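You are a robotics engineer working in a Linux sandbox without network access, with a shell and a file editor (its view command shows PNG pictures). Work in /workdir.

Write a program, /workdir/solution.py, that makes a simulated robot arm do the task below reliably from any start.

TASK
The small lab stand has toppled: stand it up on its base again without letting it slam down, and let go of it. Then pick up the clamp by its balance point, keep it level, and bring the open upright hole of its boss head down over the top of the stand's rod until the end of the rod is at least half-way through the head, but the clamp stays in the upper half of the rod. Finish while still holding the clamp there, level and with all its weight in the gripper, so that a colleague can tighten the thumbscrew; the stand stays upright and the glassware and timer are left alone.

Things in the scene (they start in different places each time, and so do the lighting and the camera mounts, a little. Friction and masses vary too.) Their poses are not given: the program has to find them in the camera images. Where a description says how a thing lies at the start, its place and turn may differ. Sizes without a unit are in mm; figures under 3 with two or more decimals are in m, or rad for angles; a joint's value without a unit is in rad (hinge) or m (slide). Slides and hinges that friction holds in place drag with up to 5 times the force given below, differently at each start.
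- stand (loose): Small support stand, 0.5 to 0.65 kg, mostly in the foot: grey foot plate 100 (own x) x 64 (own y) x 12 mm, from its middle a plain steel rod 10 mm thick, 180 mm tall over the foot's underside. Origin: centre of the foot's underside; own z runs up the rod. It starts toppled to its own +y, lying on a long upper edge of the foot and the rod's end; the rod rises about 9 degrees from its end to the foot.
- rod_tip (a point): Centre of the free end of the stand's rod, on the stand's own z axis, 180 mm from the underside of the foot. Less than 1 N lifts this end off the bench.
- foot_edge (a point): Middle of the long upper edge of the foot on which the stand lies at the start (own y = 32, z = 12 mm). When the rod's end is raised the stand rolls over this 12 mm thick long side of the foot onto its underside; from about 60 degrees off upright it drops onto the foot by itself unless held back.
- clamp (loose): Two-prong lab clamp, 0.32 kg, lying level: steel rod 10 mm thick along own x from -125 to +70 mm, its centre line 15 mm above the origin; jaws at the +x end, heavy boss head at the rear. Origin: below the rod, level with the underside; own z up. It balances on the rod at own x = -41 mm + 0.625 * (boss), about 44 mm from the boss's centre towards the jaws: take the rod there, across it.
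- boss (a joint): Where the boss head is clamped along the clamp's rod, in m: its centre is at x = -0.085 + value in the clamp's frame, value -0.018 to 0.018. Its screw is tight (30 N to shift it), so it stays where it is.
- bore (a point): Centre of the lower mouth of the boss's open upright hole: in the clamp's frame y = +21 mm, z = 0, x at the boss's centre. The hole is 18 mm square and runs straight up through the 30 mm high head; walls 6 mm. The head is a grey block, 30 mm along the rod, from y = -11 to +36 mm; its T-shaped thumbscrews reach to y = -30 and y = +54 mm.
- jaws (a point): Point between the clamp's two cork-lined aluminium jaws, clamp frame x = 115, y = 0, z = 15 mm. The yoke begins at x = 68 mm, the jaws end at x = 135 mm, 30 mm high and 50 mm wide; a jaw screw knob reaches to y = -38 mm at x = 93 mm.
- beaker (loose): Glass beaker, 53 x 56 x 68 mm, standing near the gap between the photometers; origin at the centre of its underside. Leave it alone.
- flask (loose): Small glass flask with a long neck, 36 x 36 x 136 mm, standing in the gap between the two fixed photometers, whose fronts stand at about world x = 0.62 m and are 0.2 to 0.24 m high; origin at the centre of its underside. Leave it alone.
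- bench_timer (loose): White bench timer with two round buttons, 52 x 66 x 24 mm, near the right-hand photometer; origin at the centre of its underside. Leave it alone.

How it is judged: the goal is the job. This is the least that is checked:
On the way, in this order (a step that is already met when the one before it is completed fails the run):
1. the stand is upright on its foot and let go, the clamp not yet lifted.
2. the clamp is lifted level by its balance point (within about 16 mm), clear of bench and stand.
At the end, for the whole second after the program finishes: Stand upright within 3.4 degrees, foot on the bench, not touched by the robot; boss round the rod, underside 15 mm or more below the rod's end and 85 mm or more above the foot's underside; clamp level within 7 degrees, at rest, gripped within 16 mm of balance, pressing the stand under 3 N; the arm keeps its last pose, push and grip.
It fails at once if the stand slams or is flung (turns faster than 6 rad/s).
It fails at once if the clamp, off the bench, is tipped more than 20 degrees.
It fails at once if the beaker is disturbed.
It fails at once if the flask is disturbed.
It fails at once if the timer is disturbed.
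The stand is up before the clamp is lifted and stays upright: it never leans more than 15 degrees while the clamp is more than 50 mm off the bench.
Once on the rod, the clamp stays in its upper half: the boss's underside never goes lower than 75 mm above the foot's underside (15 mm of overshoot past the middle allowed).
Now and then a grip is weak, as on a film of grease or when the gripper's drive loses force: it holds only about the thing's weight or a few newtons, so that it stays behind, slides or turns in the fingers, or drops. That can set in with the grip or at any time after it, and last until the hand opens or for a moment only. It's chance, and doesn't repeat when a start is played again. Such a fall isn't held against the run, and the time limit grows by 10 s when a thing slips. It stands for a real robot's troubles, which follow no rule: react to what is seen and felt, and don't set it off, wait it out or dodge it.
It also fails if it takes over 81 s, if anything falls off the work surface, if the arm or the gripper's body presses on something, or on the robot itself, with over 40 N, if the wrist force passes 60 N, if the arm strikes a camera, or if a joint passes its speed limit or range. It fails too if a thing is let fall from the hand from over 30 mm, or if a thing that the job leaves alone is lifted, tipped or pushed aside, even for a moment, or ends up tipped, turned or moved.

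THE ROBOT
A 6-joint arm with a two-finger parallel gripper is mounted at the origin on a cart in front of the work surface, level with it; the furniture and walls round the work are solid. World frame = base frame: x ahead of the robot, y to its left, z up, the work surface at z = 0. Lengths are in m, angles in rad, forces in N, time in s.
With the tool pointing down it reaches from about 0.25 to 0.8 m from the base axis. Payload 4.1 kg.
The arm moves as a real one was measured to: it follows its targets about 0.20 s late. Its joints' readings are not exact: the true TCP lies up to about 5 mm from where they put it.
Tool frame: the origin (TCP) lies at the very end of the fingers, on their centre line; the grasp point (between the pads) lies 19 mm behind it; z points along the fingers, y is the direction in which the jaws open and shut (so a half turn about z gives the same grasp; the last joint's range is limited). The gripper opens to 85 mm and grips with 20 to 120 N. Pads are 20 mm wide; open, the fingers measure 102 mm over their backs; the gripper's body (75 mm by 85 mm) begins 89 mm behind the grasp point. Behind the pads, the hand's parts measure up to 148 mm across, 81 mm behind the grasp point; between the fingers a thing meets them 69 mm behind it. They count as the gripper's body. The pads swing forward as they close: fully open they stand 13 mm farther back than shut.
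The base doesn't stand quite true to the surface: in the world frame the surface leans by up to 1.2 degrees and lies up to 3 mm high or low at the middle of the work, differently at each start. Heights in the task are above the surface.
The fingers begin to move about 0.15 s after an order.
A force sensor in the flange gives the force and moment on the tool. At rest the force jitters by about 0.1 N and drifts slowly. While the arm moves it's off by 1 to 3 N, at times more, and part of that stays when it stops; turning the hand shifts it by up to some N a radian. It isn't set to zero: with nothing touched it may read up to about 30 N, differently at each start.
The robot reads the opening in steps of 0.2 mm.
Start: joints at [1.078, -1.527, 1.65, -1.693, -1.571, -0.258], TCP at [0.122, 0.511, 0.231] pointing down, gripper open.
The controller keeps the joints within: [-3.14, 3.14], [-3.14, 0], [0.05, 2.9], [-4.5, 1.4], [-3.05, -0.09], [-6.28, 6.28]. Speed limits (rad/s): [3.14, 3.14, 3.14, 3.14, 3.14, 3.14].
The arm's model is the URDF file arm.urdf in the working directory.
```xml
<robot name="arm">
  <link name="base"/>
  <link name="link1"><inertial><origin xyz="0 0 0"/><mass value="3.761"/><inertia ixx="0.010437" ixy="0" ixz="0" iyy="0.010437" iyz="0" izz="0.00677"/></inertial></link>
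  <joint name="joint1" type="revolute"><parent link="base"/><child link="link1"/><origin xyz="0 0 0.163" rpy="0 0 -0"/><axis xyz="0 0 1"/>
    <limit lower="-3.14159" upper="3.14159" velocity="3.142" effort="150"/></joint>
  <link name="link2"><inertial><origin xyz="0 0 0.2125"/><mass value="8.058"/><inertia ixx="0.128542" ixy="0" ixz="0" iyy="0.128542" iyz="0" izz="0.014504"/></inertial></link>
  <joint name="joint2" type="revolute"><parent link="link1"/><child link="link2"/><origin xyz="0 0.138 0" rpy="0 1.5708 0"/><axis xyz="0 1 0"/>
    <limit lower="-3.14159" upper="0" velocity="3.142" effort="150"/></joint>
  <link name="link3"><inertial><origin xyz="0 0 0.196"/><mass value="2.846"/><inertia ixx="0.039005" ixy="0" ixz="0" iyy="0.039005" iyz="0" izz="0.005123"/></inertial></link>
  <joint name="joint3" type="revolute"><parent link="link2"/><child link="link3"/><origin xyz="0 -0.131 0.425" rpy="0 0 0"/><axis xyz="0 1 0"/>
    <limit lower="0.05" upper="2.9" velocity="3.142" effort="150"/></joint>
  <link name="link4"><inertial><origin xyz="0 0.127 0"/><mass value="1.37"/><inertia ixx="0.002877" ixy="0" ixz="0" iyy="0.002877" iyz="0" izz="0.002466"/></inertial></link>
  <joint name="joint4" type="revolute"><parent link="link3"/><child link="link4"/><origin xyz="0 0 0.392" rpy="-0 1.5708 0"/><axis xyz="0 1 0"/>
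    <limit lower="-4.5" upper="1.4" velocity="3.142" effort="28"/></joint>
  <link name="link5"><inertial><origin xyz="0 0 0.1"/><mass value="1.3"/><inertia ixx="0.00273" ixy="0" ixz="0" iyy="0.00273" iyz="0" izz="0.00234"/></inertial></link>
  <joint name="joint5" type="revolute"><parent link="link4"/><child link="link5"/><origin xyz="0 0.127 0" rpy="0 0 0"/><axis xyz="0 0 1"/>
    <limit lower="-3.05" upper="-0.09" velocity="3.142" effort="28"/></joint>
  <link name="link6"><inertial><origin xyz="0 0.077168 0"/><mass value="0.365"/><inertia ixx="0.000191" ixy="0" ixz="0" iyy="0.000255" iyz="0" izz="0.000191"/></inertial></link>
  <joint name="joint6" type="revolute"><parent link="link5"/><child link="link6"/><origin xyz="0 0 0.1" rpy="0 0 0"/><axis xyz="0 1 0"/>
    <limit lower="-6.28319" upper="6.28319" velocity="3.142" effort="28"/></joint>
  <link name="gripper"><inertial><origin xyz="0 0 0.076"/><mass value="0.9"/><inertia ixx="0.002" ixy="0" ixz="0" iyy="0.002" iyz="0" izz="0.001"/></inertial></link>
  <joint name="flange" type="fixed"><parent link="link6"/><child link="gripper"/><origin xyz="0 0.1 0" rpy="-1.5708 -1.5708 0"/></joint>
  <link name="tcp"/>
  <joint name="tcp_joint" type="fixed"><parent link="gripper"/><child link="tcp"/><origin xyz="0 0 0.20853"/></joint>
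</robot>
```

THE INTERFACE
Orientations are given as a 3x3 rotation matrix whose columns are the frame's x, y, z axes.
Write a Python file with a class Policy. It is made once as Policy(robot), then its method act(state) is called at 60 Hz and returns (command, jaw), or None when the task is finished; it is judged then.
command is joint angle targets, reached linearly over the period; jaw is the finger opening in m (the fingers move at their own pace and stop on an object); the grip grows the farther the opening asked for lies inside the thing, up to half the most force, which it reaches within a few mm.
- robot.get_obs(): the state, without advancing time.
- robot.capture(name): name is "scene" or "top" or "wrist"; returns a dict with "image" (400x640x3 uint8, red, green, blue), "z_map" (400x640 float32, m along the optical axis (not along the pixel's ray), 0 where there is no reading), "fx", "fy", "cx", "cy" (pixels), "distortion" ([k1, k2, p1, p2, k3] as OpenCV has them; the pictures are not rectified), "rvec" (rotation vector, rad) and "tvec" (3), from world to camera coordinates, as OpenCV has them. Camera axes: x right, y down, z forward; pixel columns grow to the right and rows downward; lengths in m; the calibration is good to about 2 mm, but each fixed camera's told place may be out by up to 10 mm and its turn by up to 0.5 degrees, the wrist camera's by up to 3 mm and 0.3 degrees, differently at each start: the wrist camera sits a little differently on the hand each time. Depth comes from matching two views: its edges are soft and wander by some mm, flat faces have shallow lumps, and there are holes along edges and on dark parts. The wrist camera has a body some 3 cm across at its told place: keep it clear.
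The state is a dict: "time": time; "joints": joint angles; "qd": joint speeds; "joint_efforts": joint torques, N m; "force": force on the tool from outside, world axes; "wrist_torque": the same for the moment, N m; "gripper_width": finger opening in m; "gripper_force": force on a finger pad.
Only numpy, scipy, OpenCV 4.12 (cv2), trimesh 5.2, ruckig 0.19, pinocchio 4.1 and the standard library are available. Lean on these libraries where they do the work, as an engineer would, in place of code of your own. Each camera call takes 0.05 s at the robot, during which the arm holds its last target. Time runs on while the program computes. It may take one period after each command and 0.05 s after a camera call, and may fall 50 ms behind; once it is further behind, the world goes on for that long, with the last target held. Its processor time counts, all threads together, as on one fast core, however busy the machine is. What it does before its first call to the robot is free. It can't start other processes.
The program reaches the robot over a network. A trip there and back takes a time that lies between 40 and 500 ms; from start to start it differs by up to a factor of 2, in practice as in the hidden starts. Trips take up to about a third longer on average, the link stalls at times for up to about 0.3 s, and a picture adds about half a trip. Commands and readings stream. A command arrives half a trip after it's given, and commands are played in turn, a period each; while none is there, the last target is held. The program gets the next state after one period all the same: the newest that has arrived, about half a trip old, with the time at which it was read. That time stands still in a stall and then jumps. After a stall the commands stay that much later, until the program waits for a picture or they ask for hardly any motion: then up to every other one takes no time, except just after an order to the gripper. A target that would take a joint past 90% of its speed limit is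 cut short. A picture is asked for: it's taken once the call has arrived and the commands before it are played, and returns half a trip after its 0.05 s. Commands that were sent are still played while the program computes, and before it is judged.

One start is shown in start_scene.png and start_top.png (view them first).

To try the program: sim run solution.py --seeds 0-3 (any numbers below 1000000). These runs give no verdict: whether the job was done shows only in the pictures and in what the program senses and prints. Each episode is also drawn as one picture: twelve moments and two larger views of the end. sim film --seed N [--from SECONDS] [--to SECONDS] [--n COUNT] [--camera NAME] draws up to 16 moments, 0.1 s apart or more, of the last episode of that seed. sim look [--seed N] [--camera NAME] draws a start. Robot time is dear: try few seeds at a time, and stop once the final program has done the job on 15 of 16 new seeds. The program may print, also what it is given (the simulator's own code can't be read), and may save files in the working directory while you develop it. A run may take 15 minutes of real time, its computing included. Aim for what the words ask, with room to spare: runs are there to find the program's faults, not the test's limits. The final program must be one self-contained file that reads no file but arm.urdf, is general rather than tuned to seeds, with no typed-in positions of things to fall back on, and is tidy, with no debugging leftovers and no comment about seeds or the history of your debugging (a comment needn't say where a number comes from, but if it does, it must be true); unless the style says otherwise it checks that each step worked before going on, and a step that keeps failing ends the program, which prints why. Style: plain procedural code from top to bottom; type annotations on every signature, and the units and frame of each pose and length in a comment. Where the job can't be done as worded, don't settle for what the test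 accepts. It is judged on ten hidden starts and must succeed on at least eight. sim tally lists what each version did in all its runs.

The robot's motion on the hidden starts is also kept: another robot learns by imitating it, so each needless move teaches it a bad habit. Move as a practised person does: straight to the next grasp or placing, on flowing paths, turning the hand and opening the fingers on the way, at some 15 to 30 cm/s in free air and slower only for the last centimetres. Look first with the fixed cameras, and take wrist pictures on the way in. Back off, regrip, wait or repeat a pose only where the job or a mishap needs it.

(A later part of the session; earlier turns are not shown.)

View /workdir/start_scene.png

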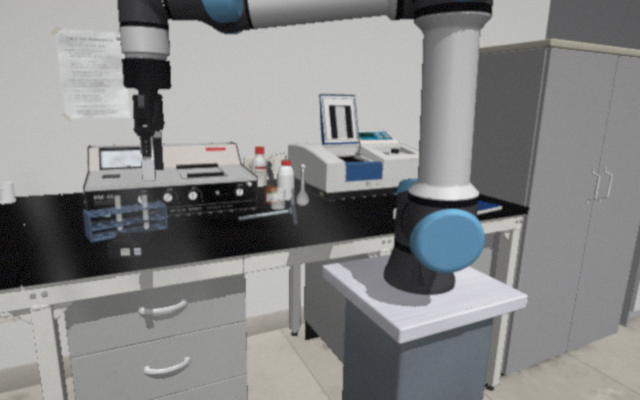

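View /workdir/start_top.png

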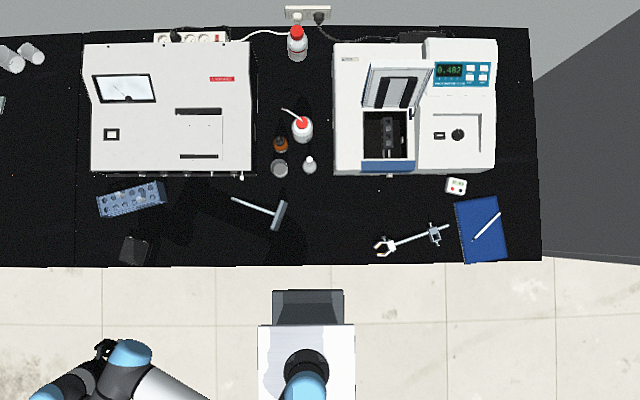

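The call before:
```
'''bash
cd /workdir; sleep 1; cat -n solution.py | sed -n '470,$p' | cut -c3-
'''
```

```text
 470	               (trunk.query(outer[:, :3])[0] - outer[:, 3]).min() - 0.065,
 471	               (forearm.query(hand[:-3, :3])[0] - hand[:-3, 3]).min() - 0.045)
 472	
 473	
 474	@dataclass
 475	class Scene:
 476	    """What is known of the bench; all in the world frame (m)."""
 477	    bench: Array  # pose of the surface
 478	    free: cKDTree  # x, y of bare bench
 479	    clutter: cKDTree  # everything on the bench but the stand and the clamp
 480	    stand: Array  # pose of the stand, or of its upright place while it lies
 481	    clamp: Array  # pose of the clamp
 482	    boss: float  # setting of the boss
 483	    lying: bool = True  # whether the stand is down
 484	
 485	
 486	def survey(view: View) -> Scene | None:
 487	    """Find the toppled stand, the clamp and everything else in a picture from above."""
 488	    stand, found = find_stand(view, lying=True), find_clamp(view)
 489	    if stand is None or found is None:
 490	        return None
 491	    clamp, boss = found
 492	    points = apply(inv(view.bench), view.cloud)
 493	    near = (points[:, 0] > 0.3) & (points[:, 0] < 0.85) & (np.abs(points[:, 1]) < 0.75) & (points[:, 2] < 0.5)
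 494	    known = np.vstack([apply(stand @ tipped(LYING), filled(STAND)), apply(clamp, filled(clamp_parts(boss)))])
 495	    other = cKDTree(known[:, :2]).query(view.cloud[:, :2], distance_upper_bound=0.02)[0] > 0.02
 496	    taken = other & ((points[:, 2] > 0.016) | view.light & (points[:, 2] > -0.01))
 497	    cells = np.round(points[near & taken] / 0.01).astype(int)
 498	    heights = np.zeros((90, 160), np.uint8)  # 10 mm cells, bench frame
 499	    np.maximum.at(heights, (cells[:, 0], cells[:, 1] + 80), np.maximum(cells[:, 2], 0) + 1)
 500	    small, large = np.ones((3, 3), np.uint8), np.ones((7, 7), np.uint8)
 501	    heights[(heights < 3) & (cv2.morphologyEx(heights, cv2.MORPH_OPEN, small) == 0)] = 0  # specks
 502	    # Depth sees through glass and smooths thin things down, so each cell takes the height of the
 503	    # tallest near it, and all but the flattest things are enlarged, to at least a beaker's height.
 504	    heights = np.where(heights > 0, cv2.dilate(heights, large), 0)
 505	    heights = np.where(heights > 1, heights, 0)  # glare
 506	    heights = np.maximum(heights, cv2.dilate(np.where(heights > 3, np.maximum(heights + 2, 8), 0), small))
 507	    columns = (np.argwhere(np.arange(54) < heights[..., None]) - [0, 80, 0]) * 0.01
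 508	    free = view.cloud[near & (points[:, 2] > -0.01) & (points[:, 2] < 0.016), :2]
 509	    return Scene(view.bench, cKDTree(free), cKDTree(apply(view.bench, columns)), stand, clamp, boss)
 510	
 511	
 512	def stand_solid(scene: Scene) -> cKDTree:
 513	    """The stand as an obstacle, lying or standing."""
 514	    return solid(scene.stand @ tipped(LYING if scene.lying else 0), STAND)
 515	
 516	
 517	def all_obstacles(scene: Scene) -> list[cKDTree]:
 518	    """Everything that the empty hand has to keep clear of."""
 519	    return [scene.clutter, stand_solid(scene), solid(scene.clamp, clamp_parts(scene.boss))]
 520	
 521	
 522	def realign(scene: Scene, old: Array, new: Array) -> None:
 523	    """Move the whole scene by the offset between two sightings (world poses) of one thing."""
 524	    offset = new[:3, 3] - old[:3, 3]
 525	    scene.bench, scene.stand, scene.clamp = (shift(*offset) @ p for p in (scene.bench, scene.stand, scene.clamp))
 526	    scene.free = cKDTree(scene.free.data + offset[:2])
 527	    scene.clutter = cKDTree(scene.clutter.data + offset)
 528	
 529	
 530	# ---------------------------------------------------------------- paths
 531	
 532	Path = Callable[[float], Array]  # time (s) -> world pose of the TCP
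 533	Leg = tuple[Array, float, float]  # goal (world TCP pose), duration (s), overlap with the leg before (s)
 534	
 535	SPEED = 0.20  # m/s, mean over a leg in free air
 536	TILT_RATE = 0.6  # rad/s, likewise
 537	YAW_RATE = 1.15  # rad/s, likewise
 538	
 539	
 540	def ease(share: float) -> float:
 541	    """Progress from 0 to 1 that gathers speed smoothly, cruises and slows down again."""
 542	    ramp = 0.35
 543	    s = min(max(share, 0.0), 1.0)
 544	    if s > 0.5:
 545	        return 1 - ease(1 - s)
 546	    run_up = min(s, ramp)
 547	    return (s - run_up / 2 - ramp / (2 * np.pi) * np.sin(np.pi * run_up / ramp)) / (1 - ramp)
 548	
 549	
 550	def coordinates(pose: Array) -> Array:
 551	    """x, y, z (m) and roll, pitch, yaw (rad, off pointing down) of a world TCP pose."""
 552	    return np.r_[pose[:3, 3], pin.rpy.matrixToRpy((pose @ DOWN)[:3, :3])]
 553	
 554	
 555	def pose_at(values: Array) -> Array:
 556	    """World TCP pose with the given coordinates (see `coordinates`)."""
 557	    pose = shift(*values[:3])
 558	    pose[:3, :3] = pin.rpy.rpyToMatrix(values[3:])
 559	    return pose @ DOWN
 560	
 561	
 562	def difference(start: Array, goal: Array) -> Array:
 563	    """Change of coordinates between world TCP poses, yawing the way that turns the wrist least."""
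 564	    change = coordinates(goal) - coordinates(start)
 565	    swing = np.arctan2(goal[1, 3], goal[0, 3]) - np.arctan2(start[1, 3], start[0, 3])
 566	    change[5] = (change[5] - swing + np.pi) % (2 * np.pi) - np.pi + swing
 567	    return change
 568	
 569	
 570	def leg_time(start: Array, goal: Array) -> float:
 571	    """Time (s) for a leg in free air between world TCP poses."""
 572	    change = difference(start, goal)
 573	    return 0.3 + max(np.linalg.norm(change[:3]) / SPEED, np.linalg.norm(change[3:5]) / TILT_RATE,
 574	                     abs(change[5]) / YAW_RATE)
 575	
 576	
 577	def route(start: Array, legs: list[Leg]) -> tuple[Path, float]:
 578	    """Path and duration (s) from a world TCP pose along legs that flow into each other."""
 579	    origin, pieces, clock, end = coordinates(start), [], 0.0, 0.0
 580	    for goal, duration, overlap in legs:
 581	        clock = max(clock - overlap, 0.0)
 582	        pieces.append((difference(start, goal), clock, duration))
 583	        start, clock = goal, clock + duration
 584	        end = max(end, clock)
 585	
 586	    def path(time: float) -> Array:
 587	        """World TCP pose at a time (s)."""
 588	        return pose_at(origin + sum(change * ease((time - begin) / span) for change, begin, span in pieces))
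 589	    return path, end
 590	
 591	
 592	def plan_travel(start: Array, goal: Array, balls: Array, obstacles: list[cKDTree]) -> list[Leg]:
 593	    """Quickest arc between world TCP poses that keeps the balls (m, tool frame) clear."""
 594	    # The hand turns while it is most upright, which keeps its camera clear of the forearm.
 595	    tilt = min(coordinates(start)[3:5], coordinates(goal)[3:5], key=np.linalg.norm)
 596	    options = []
 597	    for extra in (0, 0.03, 0.07, 0.12, 0.18):  # m above the higher end
 598	        top = max(start[2, 3], goal[2, 3]) + extra
 599	        above_start = shift(0, 0, top - start[2, 3]) @ start
 600	        above_goal = pose_at(np.r_[goal[:2, 3], top, tilt, coordinates(goal)[5]])
 601	        rise, cross, fall = leg_time(start, above_start), leg_time(above_start, above_goal), leg_time(above_goal, goal)
 602	        for early, late in product((0.9, 0.6, 0.3), repeat=2):
 603	            legs = [(above_start, rise, 0.0), (above_goal, cross, early * min(rise, cross)),
 604	                    (goal, fall, late * min(fall, cross))]
 605	            options.append((route(start, legs)[1] + 2 * extra, legs))
 606	    ends = gaps([start, goal], balls, obstacles)
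 607	    own_room = min(arm_gap(start, []), arm_gap(goal, []), ROOM) - 0.008
 608	    best, best_spare = None, -np.inf
 609	    for _, legs in sorted(options, key=lambda option: option[0]):
 610	        path, duration = route(start, legs)
 611	        poses = [path(time) for time in np.linspace(0, duration, 32)]
 612	        away = np.array([[np.linalg.norm(pose[:2, 3] - end[:2, 3]) for end in (start, goal)] for pose in poses])
 613	        wanted = np.minimum((ends - 0.005 + 0.1 * away).min(1), 0.02)
 614	        spare = (gaps(poses, balls, obstacles) - wanted).min()
 615	        if spare > best_spare:
 616	            spare = min(spare, min(arm_gap(pose, []) for pose in poses[2:-2:2]) - own_room)
 617	        if spare > best_spare:
 618	            best, best_spare = legs, spare
 619	        if spare >= 0:
 620	            break
 621	    if best_spare < -0.015:
 622	        raise GiveUp("there is no clear way for the hand")
 623	    return best
 624	
 625	
 626	# ---------------------------------------------------------------- choosing grasps and places
 627	
 628	ROOM = 0.02  # m, gap to obstacles that is sought
 629	GRIP_HEIGHT = 0.085  # m, stand frame z where its rod is taken
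 630	FINGER_ROOM = 0.0045  # m, between the finger ends and the bench
 631	STAND_OFF = 0.07  # m, along the fingers, from where a grasp is looked at
 632	BACK_OFF = 0.04  # m, along the fingers, that frees them of a rod
 633	HOVER = 0.010  # m, of the foot over the bench before it is set down
 634	OVER_ROD = ROD_TOP + 0.028  # m, of the boss's underside over the bench on its way to the rod
 635	ON_ROD = ROD_TOP - 0.040  # m, of the boss's underside over the bench at the end
 636	
 637	
 638	def reach_in(pose: Array) -> Array:
 639	    """A TCP pose on a rod's centre line (frame with the bench at z = 0), pushed as deep as the bench allows."""
 640	    dip = 0.011 * abs(pose[2, 0]) + max((OPEN / 2 + 0.0085) * abs(pose[2, 1]) - 0.003, 0)  # m, of a finger's corner
 641	    return pose @ shift(0, 0, max(pose[2, 3] - FINGER_ROOM - dip, 0.006) / -pose[2, 2])
 642	
 643	
 644	def stand_grasp(roll: float, slant: float) -> Array:
 645	    """TCP pose in the stand frame, with the camera on the foot's side.
 646	
 647	    On the lying stand the hand leans by `roll` (rad) about the rod and by `slant` (rad) towards its end.
 648	    """
 649	    height = GRIP_HEIGHT - 0.05 * abs(roll)  # m; nearer the foot there is room under the rod for the lower finger
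 650	    crossing = apply(tipped(LYING), np.array([0, 0, height]))
 651	    pose = shift(*crossing) @ turn(*roll * tipped(LYING)[:3, 2]) @ turn(-slant, 0, 0) @ turn(0, 0, -np.pi / 2) @ DOWN
 652	    return inv(tipped(LYING)) @ reach_in(pose)
 653	
 654	
 655	def clamp_grasp(boss: float, roll: float, slant: float) -> Array:
 656	    """TCP pose in the clamp frame, across the balance point with the camera on the boss's side.
 657	
 658	    The hand leans by `roll` (rad) about the clamp's rod and by `slant` (rad) towards its jaws.
 659	    """
 660	    return reach_in(shift(balance(boss), 0, CLAMP_AXIS) @ turn(roll, 0, 0) @ turn(0, slant, 0) @ turn(0, 0, np.pi) @ DOWN)
 661	
 662	
 663	def crowding(gap: float) -> float:
 664	    """Cost (m) of a gap (m) to the obstacles; these are enlarged, so a slight overlap is still clear."""
 665	    return 4 * max(ROOM - gap, 0) if gap > -0.005 else np.inf
 666	
 667	
 668	def plan_pick(scene: Scene, obstacles: list[cKDTree]) -> Array:
 669	    """TCP pose in the clamp frame: the most upright grasp that leaves room round the hand."""
 670	    best, best_cost = None, np.inf
 671	    for slant, roll in product((0, 0.2, 0.35, -0.2), (0, 0.14, -0.14, 0.26, -0.26, 0.38, -0.38)):
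 672	        cost = 0.1 * abs(roll) + 0.2 * abs(slant)
 673	        if cost < best_cost:
 674	            grasp = clamp_grasp(scene.boss, roll, slant)
 675	            cost += crowding(min(arm_gap(scene.clamp @ grasp @ shift(0, 0, -back), obstacles)
 676	                                 for back in (0, 0.035, STAND_OFF)))
 677	            if cost < best_cost:
 678	                best, best_cost = grasp, cost
 679	    if best is None:
 680	        raise GiveUp("there is no room to grip the clamp")
 681	    return best
 682	
 683	
 684	def rising(place: Array, change: Array, share: float) -> Array:
 685	    """World pose of the stand a share of the way up from lying at its upright place.
 686	
 687	    On the way the place moves by `change`: x, y (m) and yaw (rad) in its own frame.
 688	    """
 689	    x, y, yaw = change * ease(share / 0.85)
 690	    lift = HOVER * (0.35 * ease(share / 0.3) + 0.65 * share ** 3)  # m; still growing at the end, in case the rod slides
 691	    return place @ shift(x, y, lift) @ turn(0, 0, yaw) @ tipped(LYING * (1 - share))
 692	
 693	
 694	def plan_raise(scene: Scene) -> tuple[Array, Array]:
 695	    """Grasp (TCP pose, stand frame) and change of place (see `rising`) nearest to a plain roll."""
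 696	    obstacles = [scene.clutter, solid(scene.clamp, clamp_parts(scene.boss))]
 697	    pick = scene.clamp @ plan_pick(scene, [scene.clutter])
 698	    picking = [pick, pick @ shift(0, 0, -STAND_OFF)]
 699	    lifting = [scene.clamp @ shift(0, 0, up) for up in (0, 0.08, 0.16)]
 700	    stand_balls, clamp_balls = as_balls(np.eye(4), STAND), as_balls(np.eye(4), clamp_parts(scene.boss))
 701	    corners = box(-0.06, 0.06, -0.042, 0.042, 0, 0)[::2]  # m, stand frame, a margin round the foot
 702	
 703	    grasps = []
 704	    for roll, slant in product((0, 0.25, -0.25, 0.45, -0.45, 0.65, -0.65), np.radians([48, 40, 56, 32, 24])):
 705	        grasp = stand_grasp(roll, slant)
 706	        hand = scene.stand @ tipped(LYING) @ grasp
 707	        gap = min(arm_gap(hand @ shift(0, 0, -back), obstacles) for back in (0, STAND_OFF))
 708	        grasps.append((0.08 * abs(roll) + 0.08 * abs(slant - np.radians(48)) + crowding(gap), grasp))
 709	    grasps = sorted(grasps, key=lambda option: option[0])[:8]
 710	
 711	    steps = np.array([0, 0.02, 0.04, 0.065, 0.095, 0.13])  # m
 712	    steps = np.r_[steps, -steps[1:]]
 713	    changes = [(np.hypot(x, y) + 0.06 * abs(yaw), (x, y, yaw))
 714	               for x, y, yaw in product(steps, steps, np.radians([0, -20, 20, -40, 40]))]
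 715	    excused = max(ROOM - gaps([scene.stand @ tipped(LYING)], stand_balls, obstacles)[0], 0)  # m, as it lies
 716	    best, best_cost = None, np.inf
 717	    for effort, change in sorted(changes):
 718	        if effort + grasps[0][0] >= best_cost:
 719	            break
 720	        place = rising(scene.stand, np.array(change), 1)
 721	        if (scene.free.query(apply(place, corners)[:, :2])[0].max() > 0.012
 722	                or effort + grasps[0][0] + crowding(gaps([place], stand_balls, obstacles)[0] - 0.005) >= best_cost):
 723	            continue
 724	        poses = [place] + [rising(scene.stand, np.array(change), share) for share in (0.8, 0.65, 0.5, 0.35, 0.2)]
 725	        upright = [solid(place, STAND)]
 726	        foot_gap = min((gaps(poses, stand_balls, obstacles) + excused * np.array([0, 0, 0, 0.5, 1, 1])).min(),
 727	                       gaps(picking, HAND, upright).min(), gaps(lifting, clamp_balls, upright).min())
 728	        for grasp_cost, grasp in grasps:
 729	            gap = foot_gap - 0.005
 730	            for hand in [place @ grasp @ shift(0, 0, -BACK_OFF)] + [pose @ grasp for pose in poses]:
 731	                if effort + grasp_cost + crowding(gap) < best_cost:
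 732	                    gap = min(gap, arm_gap(hand, obstacles))
< truncated lines 264-400 >
...	    for _ in range(60):
 870	        yield rig.joints, rig.jaw
 871	        if rig.state["gripper_force"] > 50:
 872	            break
 873	    yield from hold(rig, 0.08)
 874	    return not slipping(rig) and rig.state["gripper_width"] < 0.012
 875	
 876	
 877	def release(rig: Rig) -> Steps:
 878	    """Open the fingers until they are clear of a rod."""
 879	    rig.jaw = OPEN
 880	    for _ in range(90):
 881	        yield rig.joints, rig.jaw
 882	        if rig.state["gripper_width"] > 0.018:
 883	            return
 884	    raise GiveUp("the fingers do not open")
 885	
 886	
 887	def set_down(rig: Rig, goal: Array) -> Steps:
 888	    """Lower what is held towards a world TCP pose, creeping the last bit, until the bench takes its weight."""
 889	    start, above = tool_pose(rig.joints), shift(0, 0, 0.0015) @ goal
 890	    approach, duration = route(start, [(above, 1.3 * leg_time(start, above), 0.0)])
 891	    creep = 0.003  # m/s
 892	    forces = []
 893	
 894	    def borne() -> bool:
 895	        """Whether the upward force has risen clearly over its lowest."""
 896	        forces.append(rig.state["force"][2])
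 897	        return forces[-1] - min(forces) > 4.0
 898	
 899	    yield from follow(rig, lambda time: shift(0, 0, -creep * max(time - duration + 0.1, 0)) @ approach(time),
 900	                      duration + 0.005 / creep, borne)
 901	
 902	
 903	def look(rig: Rig, camera: str) -> View:
 904	    """Take a picture."""
 905	    return prepare(rig.robot.capture(camera))
 906	
 907	
 908	# ---------------------------------------------------------------- the job
 909	
 910	RAISE_TIME = 3.0  # s
 911	
 912	
 913	def fit_held_stand(view: View, expected: Array, height: float) -> Array | None:
 914	    """World pose of the stand in the fingers, in which it may have turned from the expected world pose.
 915	
 916	    It is gripped `height` (m) up its rod.
 917	    """
 918	    for angle in np.radians([0, 4, -4, 8, -8, 13, -13]):
 919	        pivot = expected @ shift(0, 0, height) @ turn(angle, 0, 0)
 920	        guesses = [pivot @ shift(x, 0, -height - slide) for x in (-0.002, 0, 0.002) for slide in (-0.003, 0, 0.003, 0.006)]
 921	        pose = max(guesses, key=lambda guess: agreement(view, guess, FOOT))
 922	        pose = refine(view, pose, STAND, pivot, (0.003, 0.003, 0.005, 0.05, 0.01, 0.05))
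 923	        if agreement(view, pose, FOOT) > SURE:
 924	            return pose
 925	    return None
 926	
 927	
 928	def raise_stand(rig: Rig, scene: Scene) -> Steps:
 929	    """Take the lying stand by its rod, roll it up over its foot's edge, set it down and let go."""
 930	    grasp, change = plan_raise(scene)
 931	    yield from go_before(rig, scene.stand @ tipped(LYING) @ grasp, scene)
 932	    view = look(rig, "wrist")
 933	    place = fit_on_bench(view, scene.stand, STAND_LYING, 0.03)
 934	    if agreement(view, place, STAND_LYING) < LIKELY:
 935	        raise Mishap("the stand is not where it was seen", "stand")
 936	    realign(scene, scene.stand, place)
 937	    if not (yield from take(rig, place @ tipped(LYING) @ grasp)):
 938	        raise Mishap("no firm grip on the stand", None)
 939	    grasp = inv(place @ tipped(LYING)) @ tool_pose(rig.joints)
 940	
 941	    def arc(share: float) -> Array:
 942	        """World TCP pose a share of the way up."""
 943	        return rising(place, change, share) @ grasp
 944	
 945	    # While the stand is still far from its tipping point, a weak grip is best renewed.
 946	    early = yield from follow(rig, lambda time: arc(ease(time / RAISE_TIME)), 0.4 * RAISE_TIME, lambda: slipping(rig))
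 947	    if early is not None:
 948	        yield from follow(rig, lambda time: arc(ease(early / RAISE_TIME) * (1 - ease(time / early))), early)
 949	        raise Mishap("the grip on the stand went weak", None)
 950	    if (yield from follow(rig, lambda time: arc(ease(0.4 + time / RAISE_TIME)), 0.6 * RAISE_TIME, lambda: lost(rig))):
 951	        raise Mishap("the stand slid out of the fingers", "stand")
 952	
 953	    yield from hold(rig, 0.15)
 954	    view = look(rig, "wrist")
 955	    yield from hold(rig, DT)
 956	    seen = fit_held_stand(view, rising(place, change, 1), grasp[2, 3])
 957	    if seen is None:
 958	        yield from follow(rig, lambda time: arc(1 - ease(time / RAISE_TIME)), RAISE_TIME, lambda: lost(rig))
 959	        raise Mishap("the stand turned in the fingers", "stand")
 960	    scene.stand, scene.lying = laid_on(view.bench, seen), False
 961	    goal = scene.stand @ inv(seen) @ tool_pose(rig.state["joints"])
 962	    yield from set_down(rig, goal)
 963	    yield from release(rig)
 964	    view = look(rig, "wrist")
 965	    scene.stand = fit_on_bench(view, scene.stand, STAND, 0.012)
 966	    if agreement(view, scene.stand, FOOT) < SURE:
 967	        raise Mishap("the stand did not stay upright", "stand")
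 968	
 969	
 970	def boss_rise(view: View, pose: Array, boss: float) -> float:
 971	    """Height (m) of the head's solid top as seen, over where a clamp at the world pose has it."""
 972	    return height_seen(view, pose @ shift(bore(boss)[0], 0, BOSS_HEIGHT), 0.007)
 973	
 974	
 975	def pick_clamp(rig: Rig, scene: Scene) -> Steps:
 976	    """Grip the clamp at its balance point; returns its pose in the tool frame."""
 977	    grasp = plan_pick(scene, [scene.clutter, stand_solid(scene)])
 978	    yield from go_before(rig, scene.clamp @ grasp, scene)
 979	    view = look(rig, "wrist")
 980	    boss = scene.boss
 981	    clamp = fit_on_bench(view, scene.clamp, clamp_parts(boss), 0.025)
 982	    if agreement(view, clamp, clamp_parts(boss)) < LIKELY:
 983	        raise Mishap("the clamp is not where it was seen", "clamp")
 984	    scene.clamp = clamp
 985	    if not (yield from take(rig, clamp @ grasp)):
 986	        raise Mishap("no firm grip on the clamp", None)
 987	    view = look(rig, "wrist")
 988	    clamp = slide_to_match(view, clamp, clamp_parts(boss), 0.006)
 989	    clamp = clamp @ shift(0, 0, np.clip(boss_rise(view, clamp, boss), -0.003, 0.003))
 990	    clamp = refine(view, clamp, boss_parts(boss) + CLAMP_BODY[:1], clamp, ON_BENCH)
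 991	    scene.clamp = clamp
 992	    yield from hold(rig, DT)
 993	    if slipping(rig):
 994	        raise Mishap("the grip on the clamp went weak", None)
 995	    hand = tool_pose(rig.state["joints"])
 996	    rig.mount = view.to_camera @ hand
 997	    return inv(hand) @ clamp
 998	
 999	
1000	def fit_held_clamp(view: View, expected: Array, boss: float) -> Array | None:
1001	    """World pose of the clamp in the fingers; None if it is far from the expected world pose."""
1002	    rise = boss_rise(view, expected, boss)
1003	    if abs(rise) > 0.005:
1004	        return None
1005	    own = shift(-balance(boss), 0, -CLAMP_AXIS)  # clamp frame seen from the gripped point
1006	    pivot = expected @ inv(own) @ turn(0, rise / (balance(boss) - bore(boss)[0]), 0)
1007	    points, normals = outline(view, pivot @ own, boss_parts(boss))
1008	    slips = np.array(list(product(np.arange(-10, 11) * 0.001, np.radians(np.arange(-15, 16, 3)))))  # m, rad
1009	    poses = [pivot @ shift(slide, 0, 0) @ turn(roll, 0, 0) for slide, roll in slips]
1010	    scores = contrast(view, np.array([apply(pose @ own, points) for pose in poses]), normals)
1011	    best = np.argmax(scores - np.abs(slips) @ [5, 0.4])
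1012	    if scores[best] < 0.2 or abs(slips[best, 0]) > 0.008 or abs(slips[best, 1]) > np.radians(10):
1013	        return None
1014	    return refine(view, poses[best] @ own, boss_parts(boss) + CLAMP_BODY[:1], poses[best],
1015	                  (0.002, 0.001, 0, 0.01, 0, 0.01))
1016	
1017	
1018	def threaded(view: View, clamp: Array, boss: float) -> bool:
1019	    """Whether the clamp is still at the world pose and the end of the rod shows above its hole."""
1020	    rod_end = height_seen(view, clamp @ shift(*bore(boss)) @ shift(0, 0, ROD_TOP - ON_ROD), 0.005)
1021	    return abs(boss_rise(view, clamp, boss)) < 0.004 and abs(rod_end) < 0.007
1022	
1023	
1024	def put_back(rig: Rig, scene: Scene, held: Array, why: str) -> Steps:
1025	    """After trouble on the way, lay the clamp (`held`: pose in the tool frame) back if it is still held."""
1026	    yield from hold(rig, 0.3)
1027	    goal, start = scene.clamp @ inv(held), tool_pose(rig.joints)
1028	    if not lost(rig) and start[2, 3] > goal[2, 3] + 0.02:
1029	        balls = np.vstack([HAND, as_balls(held, clamp_parts(scene.boss))])
1030	        legs = plan_travel(start, shift(0, 0, 0.015) @ goal, balls, [scene.clutter, stand_solid(scene)])
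1031	        yield from move(rig, legs, lambda: lost(rig))
1032	    if not lost(rig) and start[2, 3] > goal[2, 3] + 0.004:
1033	        yield from set_down(rig, shift(0, 0, 0.004) @ goal)
1034	    near = np.linalg.norm((tool_pose(rig.joints) - goal)[:3, 3]) < STAND_OFF
1035	    raise Mishap(why, None if near else "clamp")
1036	
1037	
1038	def thread_clamp(rig: Rig, scene: Scene, held: Array) -> Steps:
1039	    """Carry the clamp (`held`: pose in the tool frame) to the stand and lower its boss over the rod."""
1040	    start = tool_pose(rig.joints)
1041	    balls = np.vstack([HAND, as_balls(held, clamp_parts(scene.boss))])
1042	    legs = plan_travel(start, plan_threading(scene, held, start), balls, [scene.clutter, stand_solid(scene)])
1043	    if (yield from move(rig, legs, lambda: slipping(rig))):
1044	        yield from put_back(rig, scene, held, "the clamp slipped on the way")
1045	    for _ in range(3):
1046	        yield from hold(rig, 0.05)
1047	        view = look(rig, "wrist")
1048	        base = yield from hold(rig, 0.05)
1049	        viewpoint = tool_pose(rig.joints)
1050	        hand = inv(view.to_camera) @ rig.mount
1051	        seen = fit_held_clamp(view, hand @ held, scene.boss)
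1052	        if seen is None:
1053	            yield from put_back(rig, scene, held, "the clamp moved in the fingers")
1054	        stand = slide_to_match(view, laid_on(view.bench, scene.stand), STAND, 0.016)
1055	        stand = refine(view, stand, STAND, stand, (0.01, 0.01, 0.001, 0.004, 0.004, 0.1))
1056	        if agreement(view, stand, STAND) < LIKELY:
1057	            raise GiveUp("the stand is no longer upright where it was put")
1058	        scene.stand, gripped = stand, inv(hand) @ seen
1059	        over, entry, final = (on_rod(stand, viewpoint @ gripped, scene.boss, height) @ inv(gripped)
1060	                              for height in (OVER_ROD, ROD_TOP + 0.012, ON_ROD))
1061	        legs = [(over, 0.75, 0.0), (entry, 0.5, 0.45), (final, 1.6, 0.25)]
1062	        stopped = yield from move(rig, legs, lambda: slipping(rig) or np.linalg.norm(rig.state["force"] - base) > 7)
1063	        if not stopped:
1064	            yield from hold(rig, 0.2)
1065	            view = look(rig, "wrist")
1066	            force = yield from hold(rig, 0.1)
1067	            clamp = inv(view.to_camera) @ rig.mount @ gripped
1068	            if threaded(view, clamp, scene.boss) and np.linalg.norm(force - base) < 4 and not slipping(rig):
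1069	                return
1070	        if lost(rig):
1071	            raise Mishap("the clamp fell at the rod", "clamp")
1072	        here = tool_pose(rig.joints)
1073	        yield from move(rig, [(shift(0, 0, viewpoint[2, 3] - here[2, 3]) @ here, 1.0, 0.0), (viewpoint, 0.75, 0.15)],
1074	                        lambda: lost(rig))
1075	        if slipping(rig):
1076	            yield from put_back(rig, scene, held, "the clamp slipped at the rod")
1077	    raise GiveUp("the boss does not go over the rod")
1078	
1079	
1080	def sight(view: View, scene: Scene) -> set[str]:
1081	    """Note in the scene where the picture shows the stand and the clamp; returns which it shows."""
1082	    shown = set()
1083	    for lying in (True, False):
1084	        stand = find_stand(view, lying)
1085	        if stand is not None and not shown:
1086	            scene.stand, scene.lying, shown = stand, lying, {"stand"}
1087	    found = find_clamp(view)
1088	    if found is not None:
1089	        scene.clamp = found[0] @ shift(found[1] - scene.boss, 0, 0)
1090	        shown.add("clamp")
1091	    return shown
1092	
1093	
1094	def find_again(rig: Rig, scene: Scene, thing: str, home: Array) -> Steps:
1095	    """Search for a thing: from here, from higher up, and last with the arm at `home` (world TCP pose)."""
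1096	    here = tool_pose(rig.joints)
1097	    wanted = {thing}
1098	    if here[2, 3] > 0.06 and np.linalg.norm(here[:2, 3] - scene.stand[:2, 3]) < 0.25:
1099	        wanted.add("stand")  # a falling clamp may have knocked it over
1100	    if "stand" in wanted:
1101	        scene.lying = False  # until it is seen, keep clear of where it would stand
1102	    behind = here @ shift(0, 0, -BACK_OFF)
1103	    overview = shift(behind[0, 3], behind[1, 3], 0.26) @ turn(0, 0, coordinates(here)[5]) @ DOWN
1104	    for viewpoint, camera in ((None, "wrist"), (overview, "wrist"), (home, "top")):
1105	        if viewpoint is not None:
1106	            yield from travel(rig, viewpoint, scene)
1107	        wanted -= sight(look(rig, camera), scene)
1108	        if not wanted:
1109	            break
1110	    else:
1111	        raise GiveUp(f"the {' and the '.join(sorted(wanted))} cannot be found again")
1112	    if not scene.lying and np.linalg.norm(apply(inv(scene.stand) @ scene.clamp, bore(scene.boss))[:2]) < 0.015:
1113	        raise GiveUp("the clamp has slid down the stand's rod")
1114	
1115	
1116	def job(rig: Rig) -> Steps:
1117	    """The whole task, taken up again after a mishap."""
1118	    home = tool_pose(rig.joints)
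1119	    scene = survey(look(rig, "top")) or survey(look(rig, "top"))
1120	    if scene is None:
1121	        raise GiveUp("the toppled stand or the clamp is not to be seen")
1122	    for _ in range(6):
1123	        try:
1124	            if scene.lying:
1125	                yield from raise_stand(rig, scene)
1126	            held = yield from pick_clamp(rig, scene)
1127	            yield from thread_clamp(rig, scene, held)
1128	            print("Done: the clamp is held on the upright stand's rod.")
1129	            return
1130	        except Mishap as mishap:
1131	            why, missing = mishap.args
1132	            print(f"Mishap at {rig.state['time']:.1f} s: {why}.")
1133	            yield from release(rig)
1134	            if missing:
1135	                yield from find_again(rig, scene, missing, home)
1136	    raise GiveUp("too many mishaps")
1137	
1138	
1139	class Policy:
1140	    """Plays the job, one command per call."""
1141	
1142	    def __init__(self, robot: Any) -> None:
1143	        state = robot.get_obs()
1144	        self.rig = Rig(robot, state, np.array(state["joints"]), float(state["gripper_width"]))
1145	        self.steps = job(self.rig)
1146	
1147	    def act(self, state: dict[str, Any]) -> tuple[Array, float] | None:
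1148	        self.rig.state = state
1149	        try:
1150	            return next(self.steps, None)
1151	        except GiveUp as reason:
1152	            print(f"Stopped: {reason}.")
1153	            return None
```

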